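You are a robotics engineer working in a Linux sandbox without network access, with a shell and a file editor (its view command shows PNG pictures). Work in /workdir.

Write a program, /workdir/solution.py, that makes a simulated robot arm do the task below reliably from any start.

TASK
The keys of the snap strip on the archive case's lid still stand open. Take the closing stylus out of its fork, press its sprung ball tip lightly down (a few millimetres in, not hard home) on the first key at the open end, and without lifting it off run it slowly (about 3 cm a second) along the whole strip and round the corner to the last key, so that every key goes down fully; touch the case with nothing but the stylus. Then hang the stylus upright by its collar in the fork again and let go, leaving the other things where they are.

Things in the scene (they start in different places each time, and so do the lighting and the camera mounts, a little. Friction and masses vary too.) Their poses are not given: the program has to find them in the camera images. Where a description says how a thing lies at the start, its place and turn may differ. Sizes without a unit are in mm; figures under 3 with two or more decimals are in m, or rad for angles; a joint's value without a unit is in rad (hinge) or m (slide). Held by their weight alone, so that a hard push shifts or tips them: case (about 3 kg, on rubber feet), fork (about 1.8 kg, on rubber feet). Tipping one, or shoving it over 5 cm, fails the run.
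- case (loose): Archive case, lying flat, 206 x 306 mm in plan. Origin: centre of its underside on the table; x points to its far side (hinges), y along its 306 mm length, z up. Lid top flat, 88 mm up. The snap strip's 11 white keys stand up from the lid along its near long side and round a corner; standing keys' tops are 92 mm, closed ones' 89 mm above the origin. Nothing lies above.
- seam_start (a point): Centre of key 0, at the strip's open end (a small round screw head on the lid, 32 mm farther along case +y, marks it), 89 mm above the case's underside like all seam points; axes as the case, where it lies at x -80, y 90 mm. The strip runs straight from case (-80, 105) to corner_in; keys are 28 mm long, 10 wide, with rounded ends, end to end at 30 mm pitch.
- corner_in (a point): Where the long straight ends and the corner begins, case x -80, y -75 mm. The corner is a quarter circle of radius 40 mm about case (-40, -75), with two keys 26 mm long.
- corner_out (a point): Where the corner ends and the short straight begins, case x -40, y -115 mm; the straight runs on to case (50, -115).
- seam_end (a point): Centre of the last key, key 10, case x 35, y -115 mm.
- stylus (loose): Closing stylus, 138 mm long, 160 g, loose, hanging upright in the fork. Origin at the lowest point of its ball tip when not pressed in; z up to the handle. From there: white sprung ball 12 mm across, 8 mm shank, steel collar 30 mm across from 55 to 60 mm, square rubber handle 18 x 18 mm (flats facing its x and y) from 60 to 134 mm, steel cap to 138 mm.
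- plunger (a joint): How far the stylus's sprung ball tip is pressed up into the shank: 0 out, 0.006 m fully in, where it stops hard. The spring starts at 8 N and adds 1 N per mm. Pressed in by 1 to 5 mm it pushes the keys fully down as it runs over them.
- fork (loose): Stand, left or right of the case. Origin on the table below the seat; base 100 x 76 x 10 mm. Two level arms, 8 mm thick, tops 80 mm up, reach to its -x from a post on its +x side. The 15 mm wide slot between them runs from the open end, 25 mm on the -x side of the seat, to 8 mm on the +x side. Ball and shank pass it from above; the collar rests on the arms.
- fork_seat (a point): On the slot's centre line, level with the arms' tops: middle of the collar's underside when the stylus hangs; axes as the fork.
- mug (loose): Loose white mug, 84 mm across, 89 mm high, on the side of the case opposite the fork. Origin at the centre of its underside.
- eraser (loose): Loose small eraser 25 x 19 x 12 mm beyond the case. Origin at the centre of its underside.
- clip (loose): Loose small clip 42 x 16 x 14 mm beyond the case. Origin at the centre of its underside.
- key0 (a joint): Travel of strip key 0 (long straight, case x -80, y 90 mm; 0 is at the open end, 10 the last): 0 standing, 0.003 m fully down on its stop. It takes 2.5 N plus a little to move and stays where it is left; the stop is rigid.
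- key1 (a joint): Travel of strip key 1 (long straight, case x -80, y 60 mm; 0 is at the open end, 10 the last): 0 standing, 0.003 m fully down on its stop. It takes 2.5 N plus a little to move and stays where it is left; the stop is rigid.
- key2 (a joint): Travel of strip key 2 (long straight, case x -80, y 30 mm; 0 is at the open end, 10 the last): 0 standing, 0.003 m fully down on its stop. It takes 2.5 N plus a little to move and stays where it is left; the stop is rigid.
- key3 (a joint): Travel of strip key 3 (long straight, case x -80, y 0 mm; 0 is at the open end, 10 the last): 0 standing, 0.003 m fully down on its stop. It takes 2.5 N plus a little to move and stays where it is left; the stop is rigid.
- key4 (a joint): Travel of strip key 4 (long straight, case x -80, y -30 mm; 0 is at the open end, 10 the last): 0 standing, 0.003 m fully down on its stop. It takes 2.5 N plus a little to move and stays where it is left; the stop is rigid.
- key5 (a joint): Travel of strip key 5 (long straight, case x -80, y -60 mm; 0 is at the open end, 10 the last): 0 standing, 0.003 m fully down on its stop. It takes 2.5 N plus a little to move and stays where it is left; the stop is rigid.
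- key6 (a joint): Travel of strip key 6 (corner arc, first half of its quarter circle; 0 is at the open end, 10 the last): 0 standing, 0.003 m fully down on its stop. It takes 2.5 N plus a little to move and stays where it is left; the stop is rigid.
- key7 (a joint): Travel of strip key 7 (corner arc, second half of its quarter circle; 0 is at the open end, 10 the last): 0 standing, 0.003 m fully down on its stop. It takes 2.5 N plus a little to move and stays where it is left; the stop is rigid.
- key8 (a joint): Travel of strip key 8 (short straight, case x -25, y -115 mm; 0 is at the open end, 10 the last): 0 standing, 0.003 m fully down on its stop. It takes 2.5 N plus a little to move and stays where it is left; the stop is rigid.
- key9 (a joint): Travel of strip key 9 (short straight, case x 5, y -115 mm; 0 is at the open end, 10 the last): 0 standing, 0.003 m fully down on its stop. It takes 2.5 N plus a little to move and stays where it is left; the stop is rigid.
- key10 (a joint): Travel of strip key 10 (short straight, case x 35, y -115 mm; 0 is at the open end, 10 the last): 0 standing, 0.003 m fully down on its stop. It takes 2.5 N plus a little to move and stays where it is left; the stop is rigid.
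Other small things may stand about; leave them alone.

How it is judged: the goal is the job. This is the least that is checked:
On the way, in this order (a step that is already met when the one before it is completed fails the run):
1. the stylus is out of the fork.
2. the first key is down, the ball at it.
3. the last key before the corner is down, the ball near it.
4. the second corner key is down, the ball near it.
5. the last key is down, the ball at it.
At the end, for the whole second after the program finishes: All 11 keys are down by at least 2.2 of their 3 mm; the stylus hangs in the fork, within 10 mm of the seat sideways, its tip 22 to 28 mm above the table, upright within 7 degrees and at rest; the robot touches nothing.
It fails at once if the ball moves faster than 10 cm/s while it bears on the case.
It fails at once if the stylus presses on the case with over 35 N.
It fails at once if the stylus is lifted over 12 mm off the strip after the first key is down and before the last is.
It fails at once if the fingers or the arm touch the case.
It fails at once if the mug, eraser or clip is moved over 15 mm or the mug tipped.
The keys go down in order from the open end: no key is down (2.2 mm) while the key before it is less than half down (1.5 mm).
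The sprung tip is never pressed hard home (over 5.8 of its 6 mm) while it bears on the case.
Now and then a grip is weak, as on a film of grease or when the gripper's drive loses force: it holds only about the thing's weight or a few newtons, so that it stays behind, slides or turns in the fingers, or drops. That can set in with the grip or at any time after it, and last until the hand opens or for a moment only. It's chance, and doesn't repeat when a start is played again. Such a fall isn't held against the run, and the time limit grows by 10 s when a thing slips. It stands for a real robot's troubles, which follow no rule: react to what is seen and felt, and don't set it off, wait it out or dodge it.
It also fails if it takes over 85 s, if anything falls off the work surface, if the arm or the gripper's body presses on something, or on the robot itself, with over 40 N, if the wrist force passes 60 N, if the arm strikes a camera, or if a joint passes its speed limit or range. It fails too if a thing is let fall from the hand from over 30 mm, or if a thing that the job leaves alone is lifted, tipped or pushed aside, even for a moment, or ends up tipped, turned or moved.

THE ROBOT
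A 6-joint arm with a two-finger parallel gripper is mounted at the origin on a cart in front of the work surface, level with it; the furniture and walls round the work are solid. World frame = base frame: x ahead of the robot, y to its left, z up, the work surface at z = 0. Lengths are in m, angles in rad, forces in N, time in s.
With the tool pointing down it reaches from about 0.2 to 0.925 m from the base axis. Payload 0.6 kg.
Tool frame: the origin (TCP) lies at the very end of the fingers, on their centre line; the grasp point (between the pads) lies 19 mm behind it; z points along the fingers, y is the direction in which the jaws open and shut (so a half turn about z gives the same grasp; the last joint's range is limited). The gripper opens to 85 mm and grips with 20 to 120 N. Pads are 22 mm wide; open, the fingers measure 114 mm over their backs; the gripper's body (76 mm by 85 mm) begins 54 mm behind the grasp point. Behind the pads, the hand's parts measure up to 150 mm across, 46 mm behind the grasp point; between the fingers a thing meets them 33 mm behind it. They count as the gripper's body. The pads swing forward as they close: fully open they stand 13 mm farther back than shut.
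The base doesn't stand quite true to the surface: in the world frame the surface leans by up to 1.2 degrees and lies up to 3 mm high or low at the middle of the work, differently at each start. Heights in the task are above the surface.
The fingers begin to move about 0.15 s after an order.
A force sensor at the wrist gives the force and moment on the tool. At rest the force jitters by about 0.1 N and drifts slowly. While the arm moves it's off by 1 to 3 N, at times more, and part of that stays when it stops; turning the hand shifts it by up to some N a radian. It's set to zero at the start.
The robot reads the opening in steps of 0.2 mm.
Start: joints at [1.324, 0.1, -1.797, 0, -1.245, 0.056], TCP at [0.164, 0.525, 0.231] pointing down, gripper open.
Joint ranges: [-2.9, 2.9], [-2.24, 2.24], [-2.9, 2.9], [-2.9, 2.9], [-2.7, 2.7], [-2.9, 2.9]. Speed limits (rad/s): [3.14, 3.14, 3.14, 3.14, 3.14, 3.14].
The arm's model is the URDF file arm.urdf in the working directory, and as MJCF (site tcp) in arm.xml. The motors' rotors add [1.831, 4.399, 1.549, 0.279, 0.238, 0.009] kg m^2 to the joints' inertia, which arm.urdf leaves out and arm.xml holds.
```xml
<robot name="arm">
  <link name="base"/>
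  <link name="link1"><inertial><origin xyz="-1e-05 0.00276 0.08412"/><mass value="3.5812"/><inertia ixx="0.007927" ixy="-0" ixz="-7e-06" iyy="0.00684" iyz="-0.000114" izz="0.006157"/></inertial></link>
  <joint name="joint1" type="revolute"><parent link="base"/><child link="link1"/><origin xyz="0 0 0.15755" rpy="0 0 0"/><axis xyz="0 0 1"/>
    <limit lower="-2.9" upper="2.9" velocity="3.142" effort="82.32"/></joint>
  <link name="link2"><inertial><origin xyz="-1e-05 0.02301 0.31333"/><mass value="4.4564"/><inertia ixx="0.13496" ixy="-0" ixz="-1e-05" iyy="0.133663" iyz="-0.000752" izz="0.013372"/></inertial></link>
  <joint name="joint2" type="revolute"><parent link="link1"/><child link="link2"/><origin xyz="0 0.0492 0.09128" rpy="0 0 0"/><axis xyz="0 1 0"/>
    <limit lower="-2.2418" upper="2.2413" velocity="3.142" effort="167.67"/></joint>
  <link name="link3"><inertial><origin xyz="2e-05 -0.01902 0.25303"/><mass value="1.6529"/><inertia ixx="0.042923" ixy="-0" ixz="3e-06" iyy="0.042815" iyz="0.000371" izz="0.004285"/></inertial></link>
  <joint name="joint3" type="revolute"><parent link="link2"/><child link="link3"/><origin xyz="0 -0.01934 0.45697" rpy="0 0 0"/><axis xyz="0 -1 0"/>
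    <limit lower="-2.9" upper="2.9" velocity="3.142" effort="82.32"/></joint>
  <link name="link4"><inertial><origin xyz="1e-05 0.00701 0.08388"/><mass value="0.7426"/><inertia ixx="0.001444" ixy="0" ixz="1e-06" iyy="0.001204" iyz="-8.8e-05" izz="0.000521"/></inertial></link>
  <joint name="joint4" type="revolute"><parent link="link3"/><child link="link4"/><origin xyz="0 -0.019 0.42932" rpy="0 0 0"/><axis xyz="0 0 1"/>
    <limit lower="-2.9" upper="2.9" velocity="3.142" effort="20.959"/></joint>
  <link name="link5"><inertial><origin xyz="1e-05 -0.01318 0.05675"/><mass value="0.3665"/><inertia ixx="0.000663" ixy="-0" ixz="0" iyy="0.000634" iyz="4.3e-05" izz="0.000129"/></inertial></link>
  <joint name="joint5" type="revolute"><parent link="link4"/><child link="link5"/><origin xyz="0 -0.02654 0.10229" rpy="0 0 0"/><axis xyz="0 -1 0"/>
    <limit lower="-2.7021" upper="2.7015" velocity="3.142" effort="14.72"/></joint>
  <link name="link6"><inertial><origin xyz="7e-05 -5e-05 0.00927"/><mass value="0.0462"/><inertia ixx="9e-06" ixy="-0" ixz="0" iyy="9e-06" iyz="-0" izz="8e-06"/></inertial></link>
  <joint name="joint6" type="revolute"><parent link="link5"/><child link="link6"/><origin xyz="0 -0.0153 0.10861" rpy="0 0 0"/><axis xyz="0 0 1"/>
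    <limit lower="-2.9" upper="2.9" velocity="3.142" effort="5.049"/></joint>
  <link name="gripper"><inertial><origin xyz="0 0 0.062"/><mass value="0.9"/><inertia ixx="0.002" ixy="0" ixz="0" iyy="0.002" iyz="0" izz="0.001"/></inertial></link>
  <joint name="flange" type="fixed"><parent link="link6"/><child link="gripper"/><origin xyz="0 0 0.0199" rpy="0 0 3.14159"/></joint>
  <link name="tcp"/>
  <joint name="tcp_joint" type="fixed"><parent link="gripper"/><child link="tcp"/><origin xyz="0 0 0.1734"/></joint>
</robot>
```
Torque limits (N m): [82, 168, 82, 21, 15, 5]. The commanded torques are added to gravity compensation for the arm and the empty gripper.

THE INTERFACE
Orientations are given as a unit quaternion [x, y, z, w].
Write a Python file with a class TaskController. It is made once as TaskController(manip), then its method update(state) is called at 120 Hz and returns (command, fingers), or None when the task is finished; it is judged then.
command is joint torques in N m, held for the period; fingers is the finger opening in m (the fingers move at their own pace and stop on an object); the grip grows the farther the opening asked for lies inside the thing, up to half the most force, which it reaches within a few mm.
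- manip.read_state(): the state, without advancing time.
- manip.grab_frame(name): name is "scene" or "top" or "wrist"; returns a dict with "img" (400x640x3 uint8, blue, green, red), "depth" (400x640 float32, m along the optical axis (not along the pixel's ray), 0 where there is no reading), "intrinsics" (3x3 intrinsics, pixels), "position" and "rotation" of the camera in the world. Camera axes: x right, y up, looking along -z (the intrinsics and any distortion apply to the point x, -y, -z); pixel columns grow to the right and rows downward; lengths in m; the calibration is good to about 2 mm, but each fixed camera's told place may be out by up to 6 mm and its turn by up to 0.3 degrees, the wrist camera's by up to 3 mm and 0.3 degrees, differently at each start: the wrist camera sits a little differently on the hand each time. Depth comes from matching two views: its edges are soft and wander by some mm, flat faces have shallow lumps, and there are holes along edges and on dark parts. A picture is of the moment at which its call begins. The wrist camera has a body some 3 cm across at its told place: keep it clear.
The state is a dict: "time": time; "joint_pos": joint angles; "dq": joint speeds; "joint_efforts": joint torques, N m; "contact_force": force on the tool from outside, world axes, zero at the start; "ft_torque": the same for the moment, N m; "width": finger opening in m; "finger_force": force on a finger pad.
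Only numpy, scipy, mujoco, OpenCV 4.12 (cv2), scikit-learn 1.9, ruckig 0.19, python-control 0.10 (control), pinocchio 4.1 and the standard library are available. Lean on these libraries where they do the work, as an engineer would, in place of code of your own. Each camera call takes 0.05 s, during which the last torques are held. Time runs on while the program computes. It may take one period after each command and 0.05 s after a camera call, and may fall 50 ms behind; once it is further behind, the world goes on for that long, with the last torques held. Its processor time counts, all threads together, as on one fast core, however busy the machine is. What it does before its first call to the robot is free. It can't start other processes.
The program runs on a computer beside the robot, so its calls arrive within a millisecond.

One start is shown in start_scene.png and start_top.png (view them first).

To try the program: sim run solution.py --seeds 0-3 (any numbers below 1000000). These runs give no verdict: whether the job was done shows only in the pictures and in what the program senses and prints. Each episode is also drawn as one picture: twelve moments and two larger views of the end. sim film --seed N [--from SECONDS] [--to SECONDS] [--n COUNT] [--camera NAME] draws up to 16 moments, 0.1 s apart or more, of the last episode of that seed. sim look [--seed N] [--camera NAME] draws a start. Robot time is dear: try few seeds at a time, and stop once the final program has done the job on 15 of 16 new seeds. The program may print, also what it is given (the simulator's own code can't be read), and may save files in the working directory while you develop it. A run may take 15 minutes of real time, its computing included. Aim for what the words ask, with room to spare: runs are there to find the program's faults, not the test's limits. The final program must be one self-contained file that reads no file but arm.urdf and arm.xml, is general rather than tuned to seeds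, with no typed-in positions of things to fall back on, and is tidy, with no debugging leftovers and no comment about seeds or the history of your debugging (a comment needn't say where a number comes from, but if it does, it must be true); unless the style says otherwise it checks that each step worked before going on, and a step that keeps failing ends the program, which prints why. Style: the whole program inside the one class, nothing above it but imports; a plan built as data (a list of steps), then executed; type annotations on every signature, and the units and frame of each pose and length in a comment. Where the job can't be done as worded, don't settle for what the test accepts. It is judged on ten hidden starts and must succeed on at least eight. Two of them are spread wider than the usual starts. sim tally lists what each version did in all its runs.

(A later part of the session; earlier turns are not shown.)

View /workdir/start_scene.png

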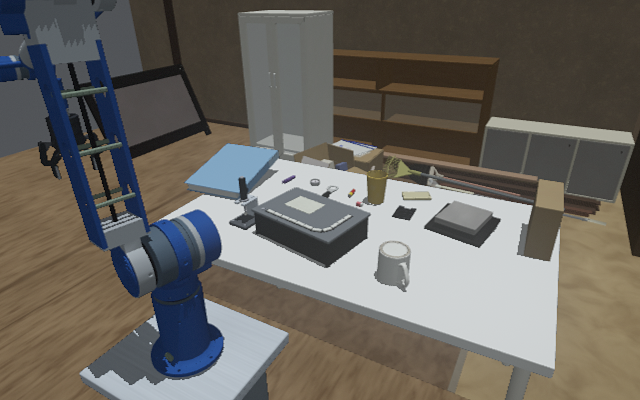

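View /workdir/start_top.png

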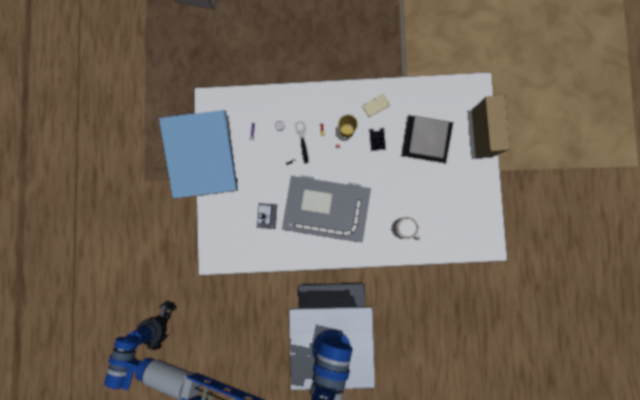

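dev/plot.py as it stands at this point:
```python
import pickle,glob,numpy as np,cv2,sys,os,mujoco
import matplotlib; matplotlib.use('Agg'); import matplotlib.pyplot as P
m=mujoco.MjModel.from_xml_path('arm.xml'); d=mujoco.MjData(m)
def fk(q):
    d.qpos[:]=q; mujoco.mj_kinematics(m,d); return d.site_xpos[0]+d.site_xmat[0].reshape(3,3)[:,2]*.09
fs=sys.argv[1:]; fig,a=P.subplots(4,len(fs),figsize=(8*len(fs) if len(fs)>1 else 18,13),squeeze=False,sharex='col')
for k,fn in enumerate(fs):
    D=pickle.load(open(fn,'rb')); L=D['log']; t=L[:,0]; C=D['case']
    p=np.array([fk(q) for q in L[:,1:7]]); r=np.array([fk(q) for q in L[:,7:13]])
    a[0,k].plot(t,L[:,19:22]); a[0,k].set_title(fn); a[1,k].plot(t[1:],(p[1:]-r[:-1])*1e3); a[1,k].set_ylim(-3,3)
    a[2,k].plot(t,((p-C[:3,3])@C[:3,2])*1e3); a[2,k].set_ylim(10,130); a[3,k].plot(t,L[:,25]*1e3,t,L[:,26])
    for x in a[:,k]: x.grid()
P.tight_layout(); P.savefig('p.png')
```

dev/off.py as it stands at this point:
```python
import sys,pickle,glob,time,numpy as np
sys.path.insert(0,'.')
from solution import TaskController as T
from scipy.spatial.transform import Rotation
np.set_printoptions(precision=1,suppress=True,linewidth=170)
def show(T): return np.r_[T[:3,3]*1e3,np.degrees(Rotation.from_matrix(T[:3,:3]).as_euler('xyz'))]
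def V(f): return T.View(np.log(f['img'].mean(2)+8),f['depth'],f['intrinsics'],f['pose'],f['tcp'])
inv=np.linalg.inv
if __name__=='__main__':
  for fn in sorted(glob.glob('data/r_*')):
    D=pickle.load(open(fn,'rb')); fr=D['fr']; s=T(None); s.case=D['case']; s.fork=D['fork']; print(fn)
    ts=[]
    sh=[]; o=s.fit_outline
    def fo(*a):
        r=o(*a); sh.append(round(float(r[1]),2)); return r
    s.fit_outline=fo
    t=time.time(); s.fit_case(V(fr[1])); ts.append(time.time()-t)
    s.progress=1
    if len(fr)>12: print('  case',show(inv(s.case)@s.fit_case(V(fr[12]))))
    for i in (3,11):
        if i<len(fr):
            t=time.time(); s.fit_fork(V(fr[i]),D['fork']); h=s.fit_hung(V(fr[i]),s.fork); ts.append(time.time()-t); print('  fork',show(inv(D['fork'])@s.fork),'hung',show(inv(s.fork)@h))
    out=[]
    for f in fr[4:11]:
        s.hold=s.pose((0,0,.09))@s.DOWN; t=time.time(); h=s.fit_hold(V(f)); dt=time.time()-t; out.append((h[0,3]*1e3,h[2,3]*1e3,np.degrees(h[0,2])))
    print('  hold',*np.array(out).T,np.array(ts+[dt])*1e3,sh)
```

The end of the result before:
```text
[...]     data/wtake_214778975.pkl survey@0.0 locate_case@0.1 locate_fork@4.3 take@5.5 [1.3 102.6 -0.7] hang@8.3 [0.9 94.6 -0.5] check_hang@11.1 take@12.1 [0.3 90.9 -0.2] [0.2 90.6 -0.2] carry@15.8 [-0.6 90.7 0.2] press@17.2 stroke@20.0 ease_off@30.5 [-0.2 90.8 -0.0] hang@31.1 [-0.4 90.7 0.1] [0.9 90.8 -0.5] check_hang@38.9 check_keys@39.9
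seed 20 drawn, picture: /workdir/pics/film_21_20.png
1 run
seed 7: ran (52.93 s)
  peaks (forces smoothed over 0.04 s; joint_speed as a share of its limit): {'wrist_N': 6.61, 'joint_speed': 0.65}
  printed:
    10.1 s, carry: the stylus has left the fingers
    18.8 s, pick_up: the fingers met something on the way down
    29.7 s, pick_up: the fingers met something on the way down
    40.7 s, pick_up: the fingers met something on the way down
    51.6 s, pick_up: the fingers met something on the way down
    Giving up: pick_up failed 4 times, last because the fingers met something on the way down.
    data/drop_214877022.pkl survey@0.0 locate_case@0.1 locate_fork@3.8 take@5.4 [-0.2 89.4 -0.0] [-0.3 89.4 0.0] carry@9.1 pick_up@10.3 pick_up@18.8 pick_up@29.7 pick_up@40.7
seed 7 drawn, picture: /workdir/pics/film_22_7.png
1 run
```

```bash
cd /workdir; sim film --seed 19 --from 17.1 --to 23 --n 12 --camera wrist; sim film --seed 7 --from 9.5 --to 19 --n 12; python dev/plot.py data/wstroke_* data/drop_*; ls -t pics | head -3
```

View /workdir/p.png

View /workdir/pics/film_20_19.png

View /workdir/pics/film_22_7.png

```text
picture: /workdir/pics/part_0_19.png
picture: /workdir/pics/part_1_7.png
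part_1_7.png
part_0_19.png
film_22_7.png
```

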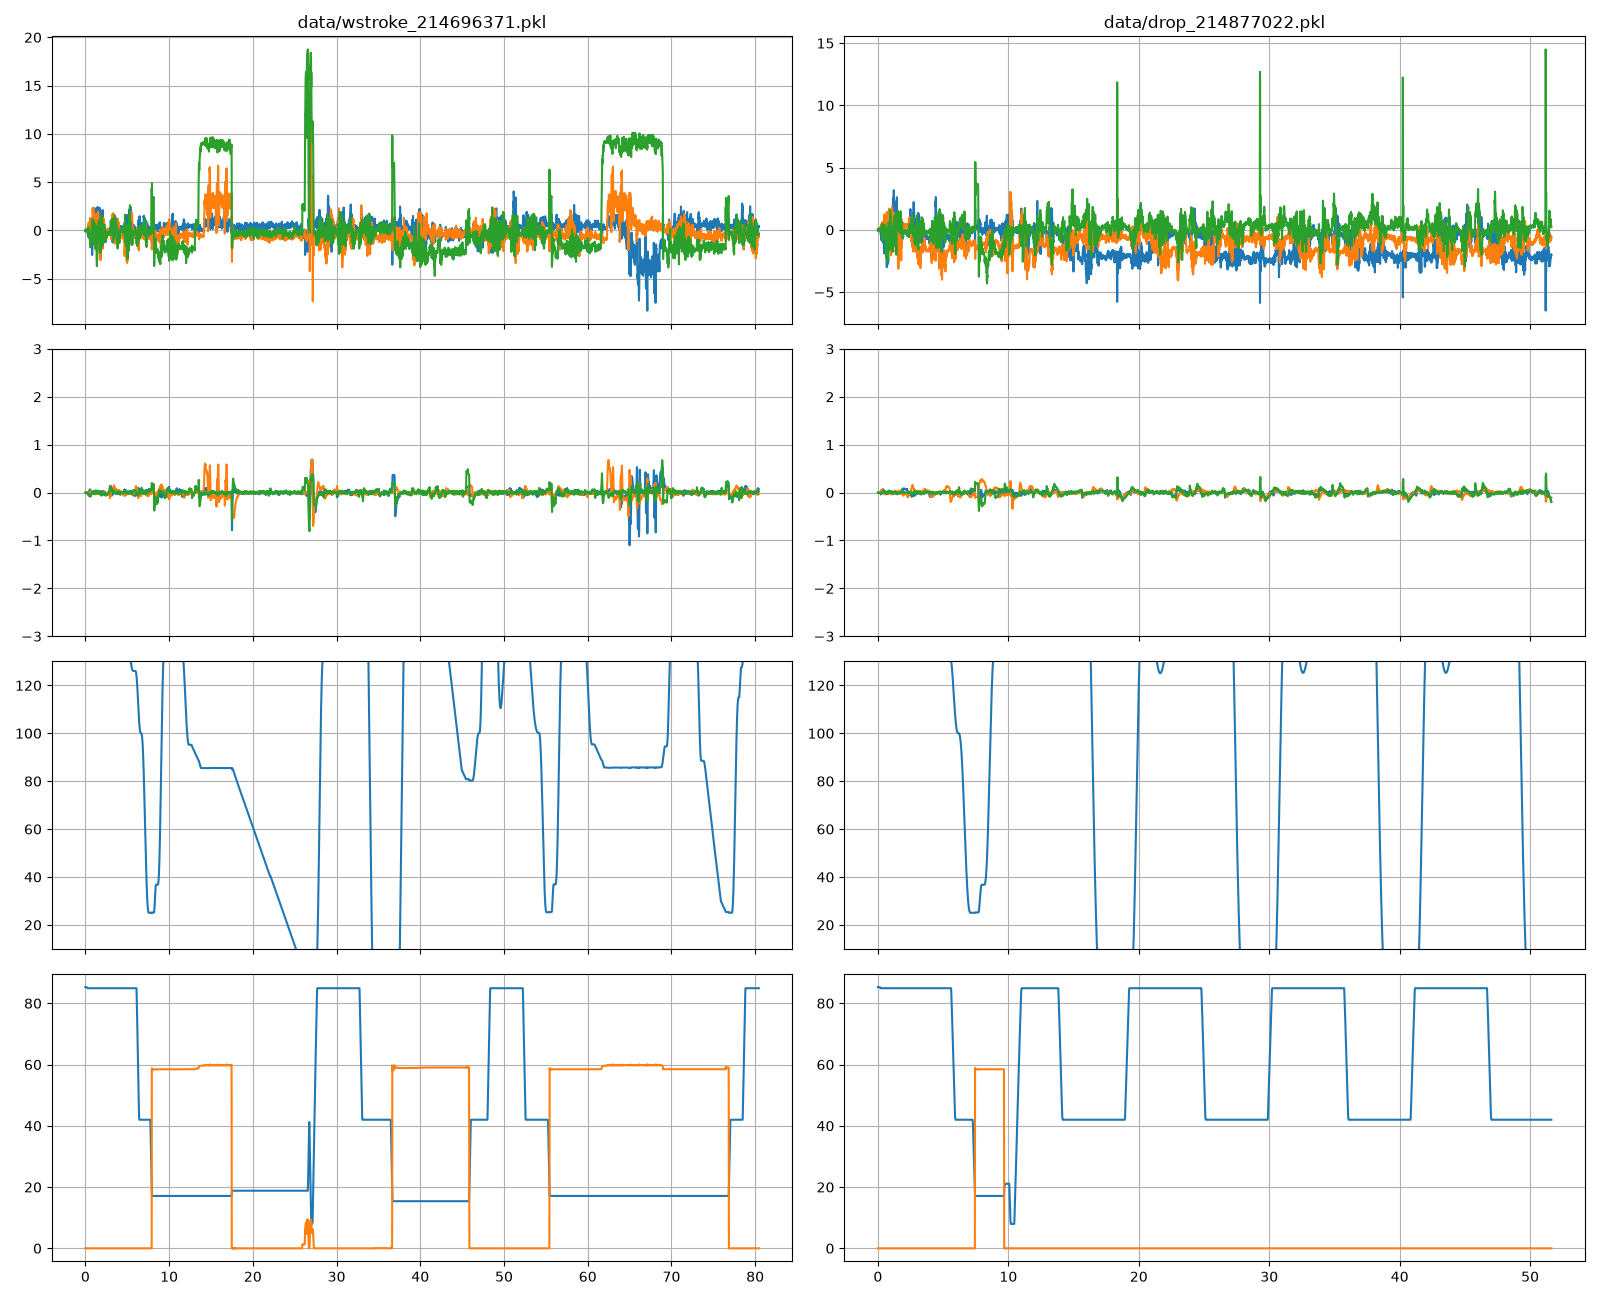

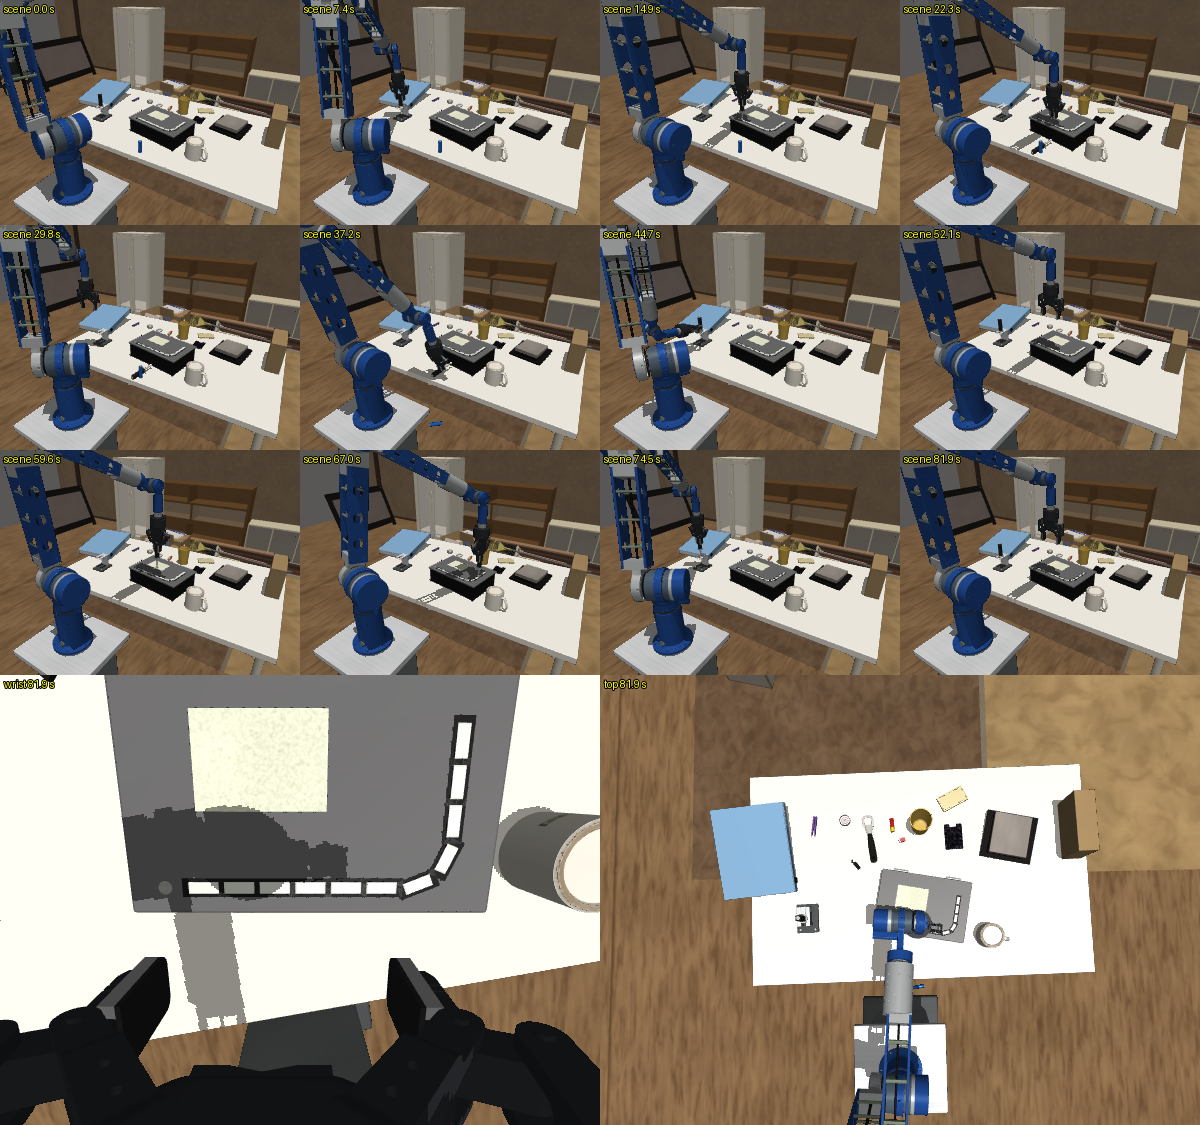

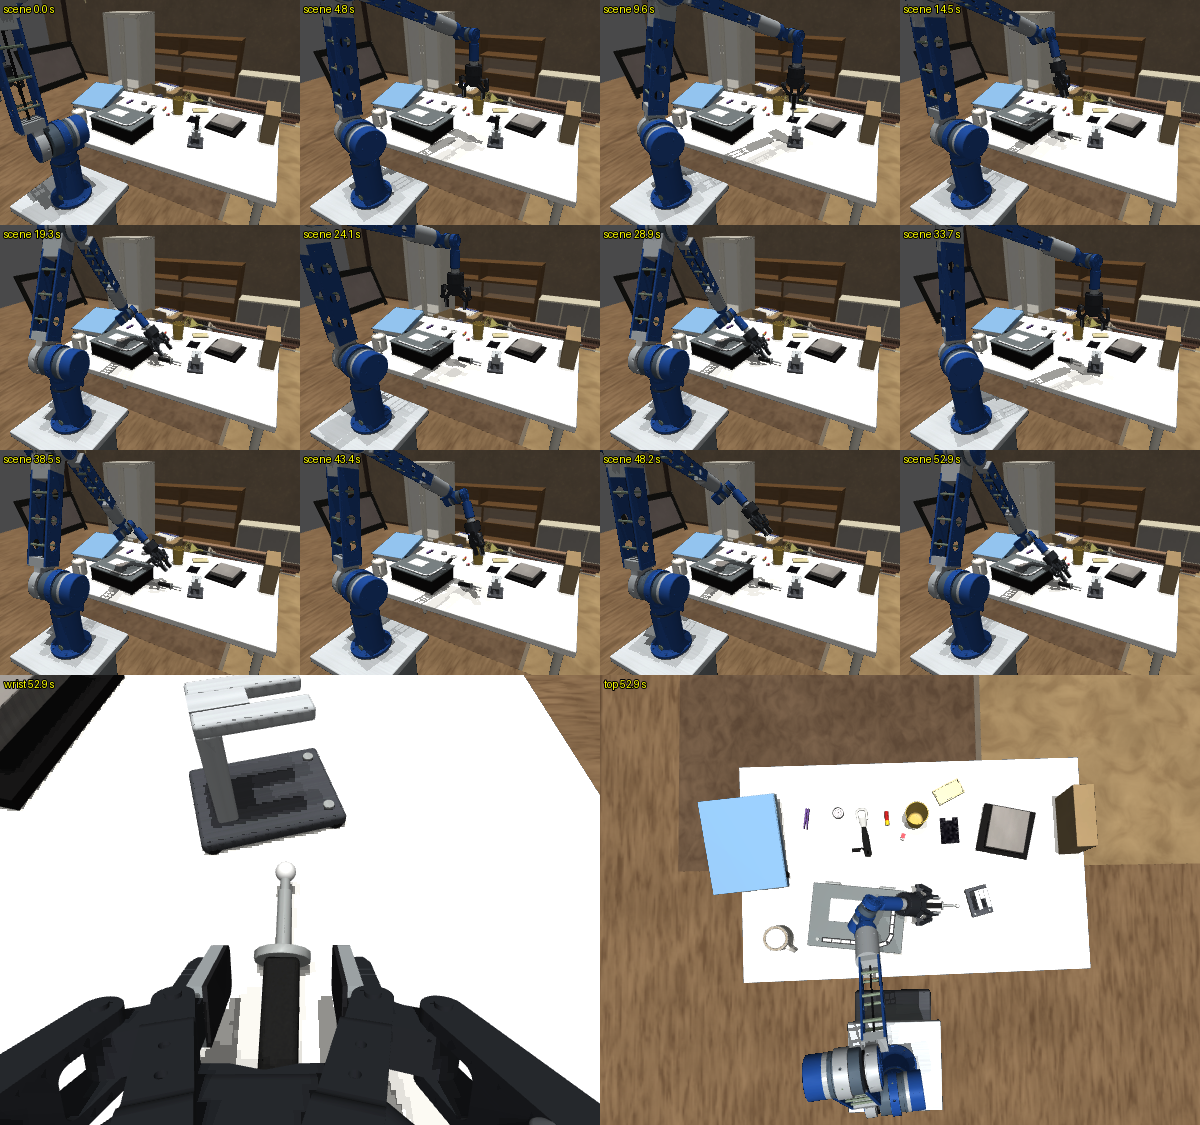

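```bash
cd /workdir; cat > dev/a6.py <<'E'
import sys; sys.path.insert(0,'dev')
from off import *
import matplotlib; matplotlib.use('Agg'); import matplotlib.pyplot as P
fig,ax=P.subplots(2,3,figsize=(21,12))
for k,pat in enumerate(('drop_*','wstroke_*')):
    D=pickle.load(open(sorted(glob.glob('data/'+pat))[0],'rb')); s=T(None); s.case=D['case']; s.skyline=D['sky']; L=D['log']
    print([(i,round(f['t'],1)) for i,f in enumerate(D['fr'])])
    i0=8 if k==0 else 9
    for j,f in enumerate(D['fr'][i0:i0+2]):
        t=time.time(); l=s.fit_lying(V(f)); print(time.time()-t)
        if l is not None: l=inv(s.case)@l; print(s.apply(l,(0,0,.09))*1e3,l[:3,2]*100,l[:3,0]*100)
        p=s.apply(inv(s.case),s.cloud(V(f))); p=p[(p[:,2]>-.01)&(p[:,2]<.1)]
        if l is not None:
            c=s.apply(l,(0,0,.07)); p=p[np.linalg.norm(p[:,:2]-c[:2],axis=1)<.1]; ax[k,j].scatter(p[:,0],p[:,1],c=p[:,2],s=6,vmax=.04,cmap='turbo'); a=s.apply(l,[(0,0,0),(0,0,.06),(0,0,.138)]); ax[k,j].plot(a[:,0],a[:,1],'w.-'); ax[k,j].set_aspect(1)
    ax[k,2].imshow(s.skyline[120:260,80:280],vmax=.05)
    m=np.flatnonzero((L[:,21]>6)&(L[:,0]>(12 if k==0 else 30)))[0]; tt=inv(s.case)@s.kinematics(L[m,1:7])[0]; print('contact',L[m,0],tt[:3,3]*1e3,tt[:3,2]*100,L[m-3:m+4,19:25]*[1,1,1,100,100,100])
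P.tight_layout();P.savefig('p.png')
E
python dev/a6.py
```

View /workdir/p.png

View /workdir/pics/part_0_19.png

```text
[(0, 0.1), (1, 2.1), (2, 3.8), (3, 5.4), (4, 8.1), (5, 9.1), (6, 11.8), (7, 12.8), (8, 13.6), (9, 22.8), (10, 23.8), (11, 24.6), (12, 33.7), (13, 34.7), (14, 35.5), (15, 44.6), (16, 45.7), (17, 46.5)]
0.11054706573486328
[  68.  -251.    11.9] [-5.4 99.6 -7.4] [ 5.   7.7 99.6]
0.05744361877441406
[  67.1 -250.    11.7] [-5.1 99.6 -7.7] [ 2.3  7.8 99.7]
contact 18.3333 [  68.8 -266.    25.7] [  3.9 -71.6 -69.7] [[ -2.2  -1.1   0.2  43.9  -0.1  -4.3]
 [ -2.4  -0.6   0.3  44.9  -1.2  -5.4]
 [ -2.5  -0.3   0.7  46.    0.2  -5.4]
 [ -3.6   0.1   6.9  41.1   5.5  -9.4]
 [ -5.8   0.9  11.9  32.2  24.  -12.9]
 [ -4.6   0.6  11.   33.3  18.1  -7. ]
 [ -2.2   0.2   1.3  49.6  -1.8  -3.4]]
[(0, 0.1), (1, 2.8), (2, 4.4), (3, 5.9), (4, 8.6), (5, 9.6), (6, 11.4), (7, 26.4), (8, 29.9), (9, 31.4), (10, 32.5), (11, 38.8), (12, 42.0), (13, 45.6), (14, 50.5), (15, 52.0), (16, 56.1), (17, 57.1), (18, 59.5), (19, 69.4), (20, 72.9), (21, 76.6), (22, 79.0), (23, 80.4)]
0.0975484848022461
[-195.7  -17.9   12.6] [-99.4   7.1  -8. ] [-7.  14.4 98.7]
0.10686731338500977
[-199.3  -19.9   12.2] [-99.7   2.2  -7.6] [-7.7 -4.9 99.6]
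contact 36.65 [-184.2  -20.4   15.4] [ 29.6  -0.6 -95.5] [[  0.4  -0.8   0.6   7.4  14.    1.6]
 [  1.2   1.5   1.1  37.2  -2.9   9.2]
 [ -1.2  -1.5   3.   -8.8  16.  -16.1]
 [ -2.4  -2.    7.7 -23.5  25.9  -1.5]
 [ -3.5  -0.8   9.8 -10.8  33.8   1.6]
 [ -0.2  -0.5   7.2  -8.2  -2.1   1.8]
 [ -0.2  -0.4   6.8  -0.4  -6.7   4.2]]
```

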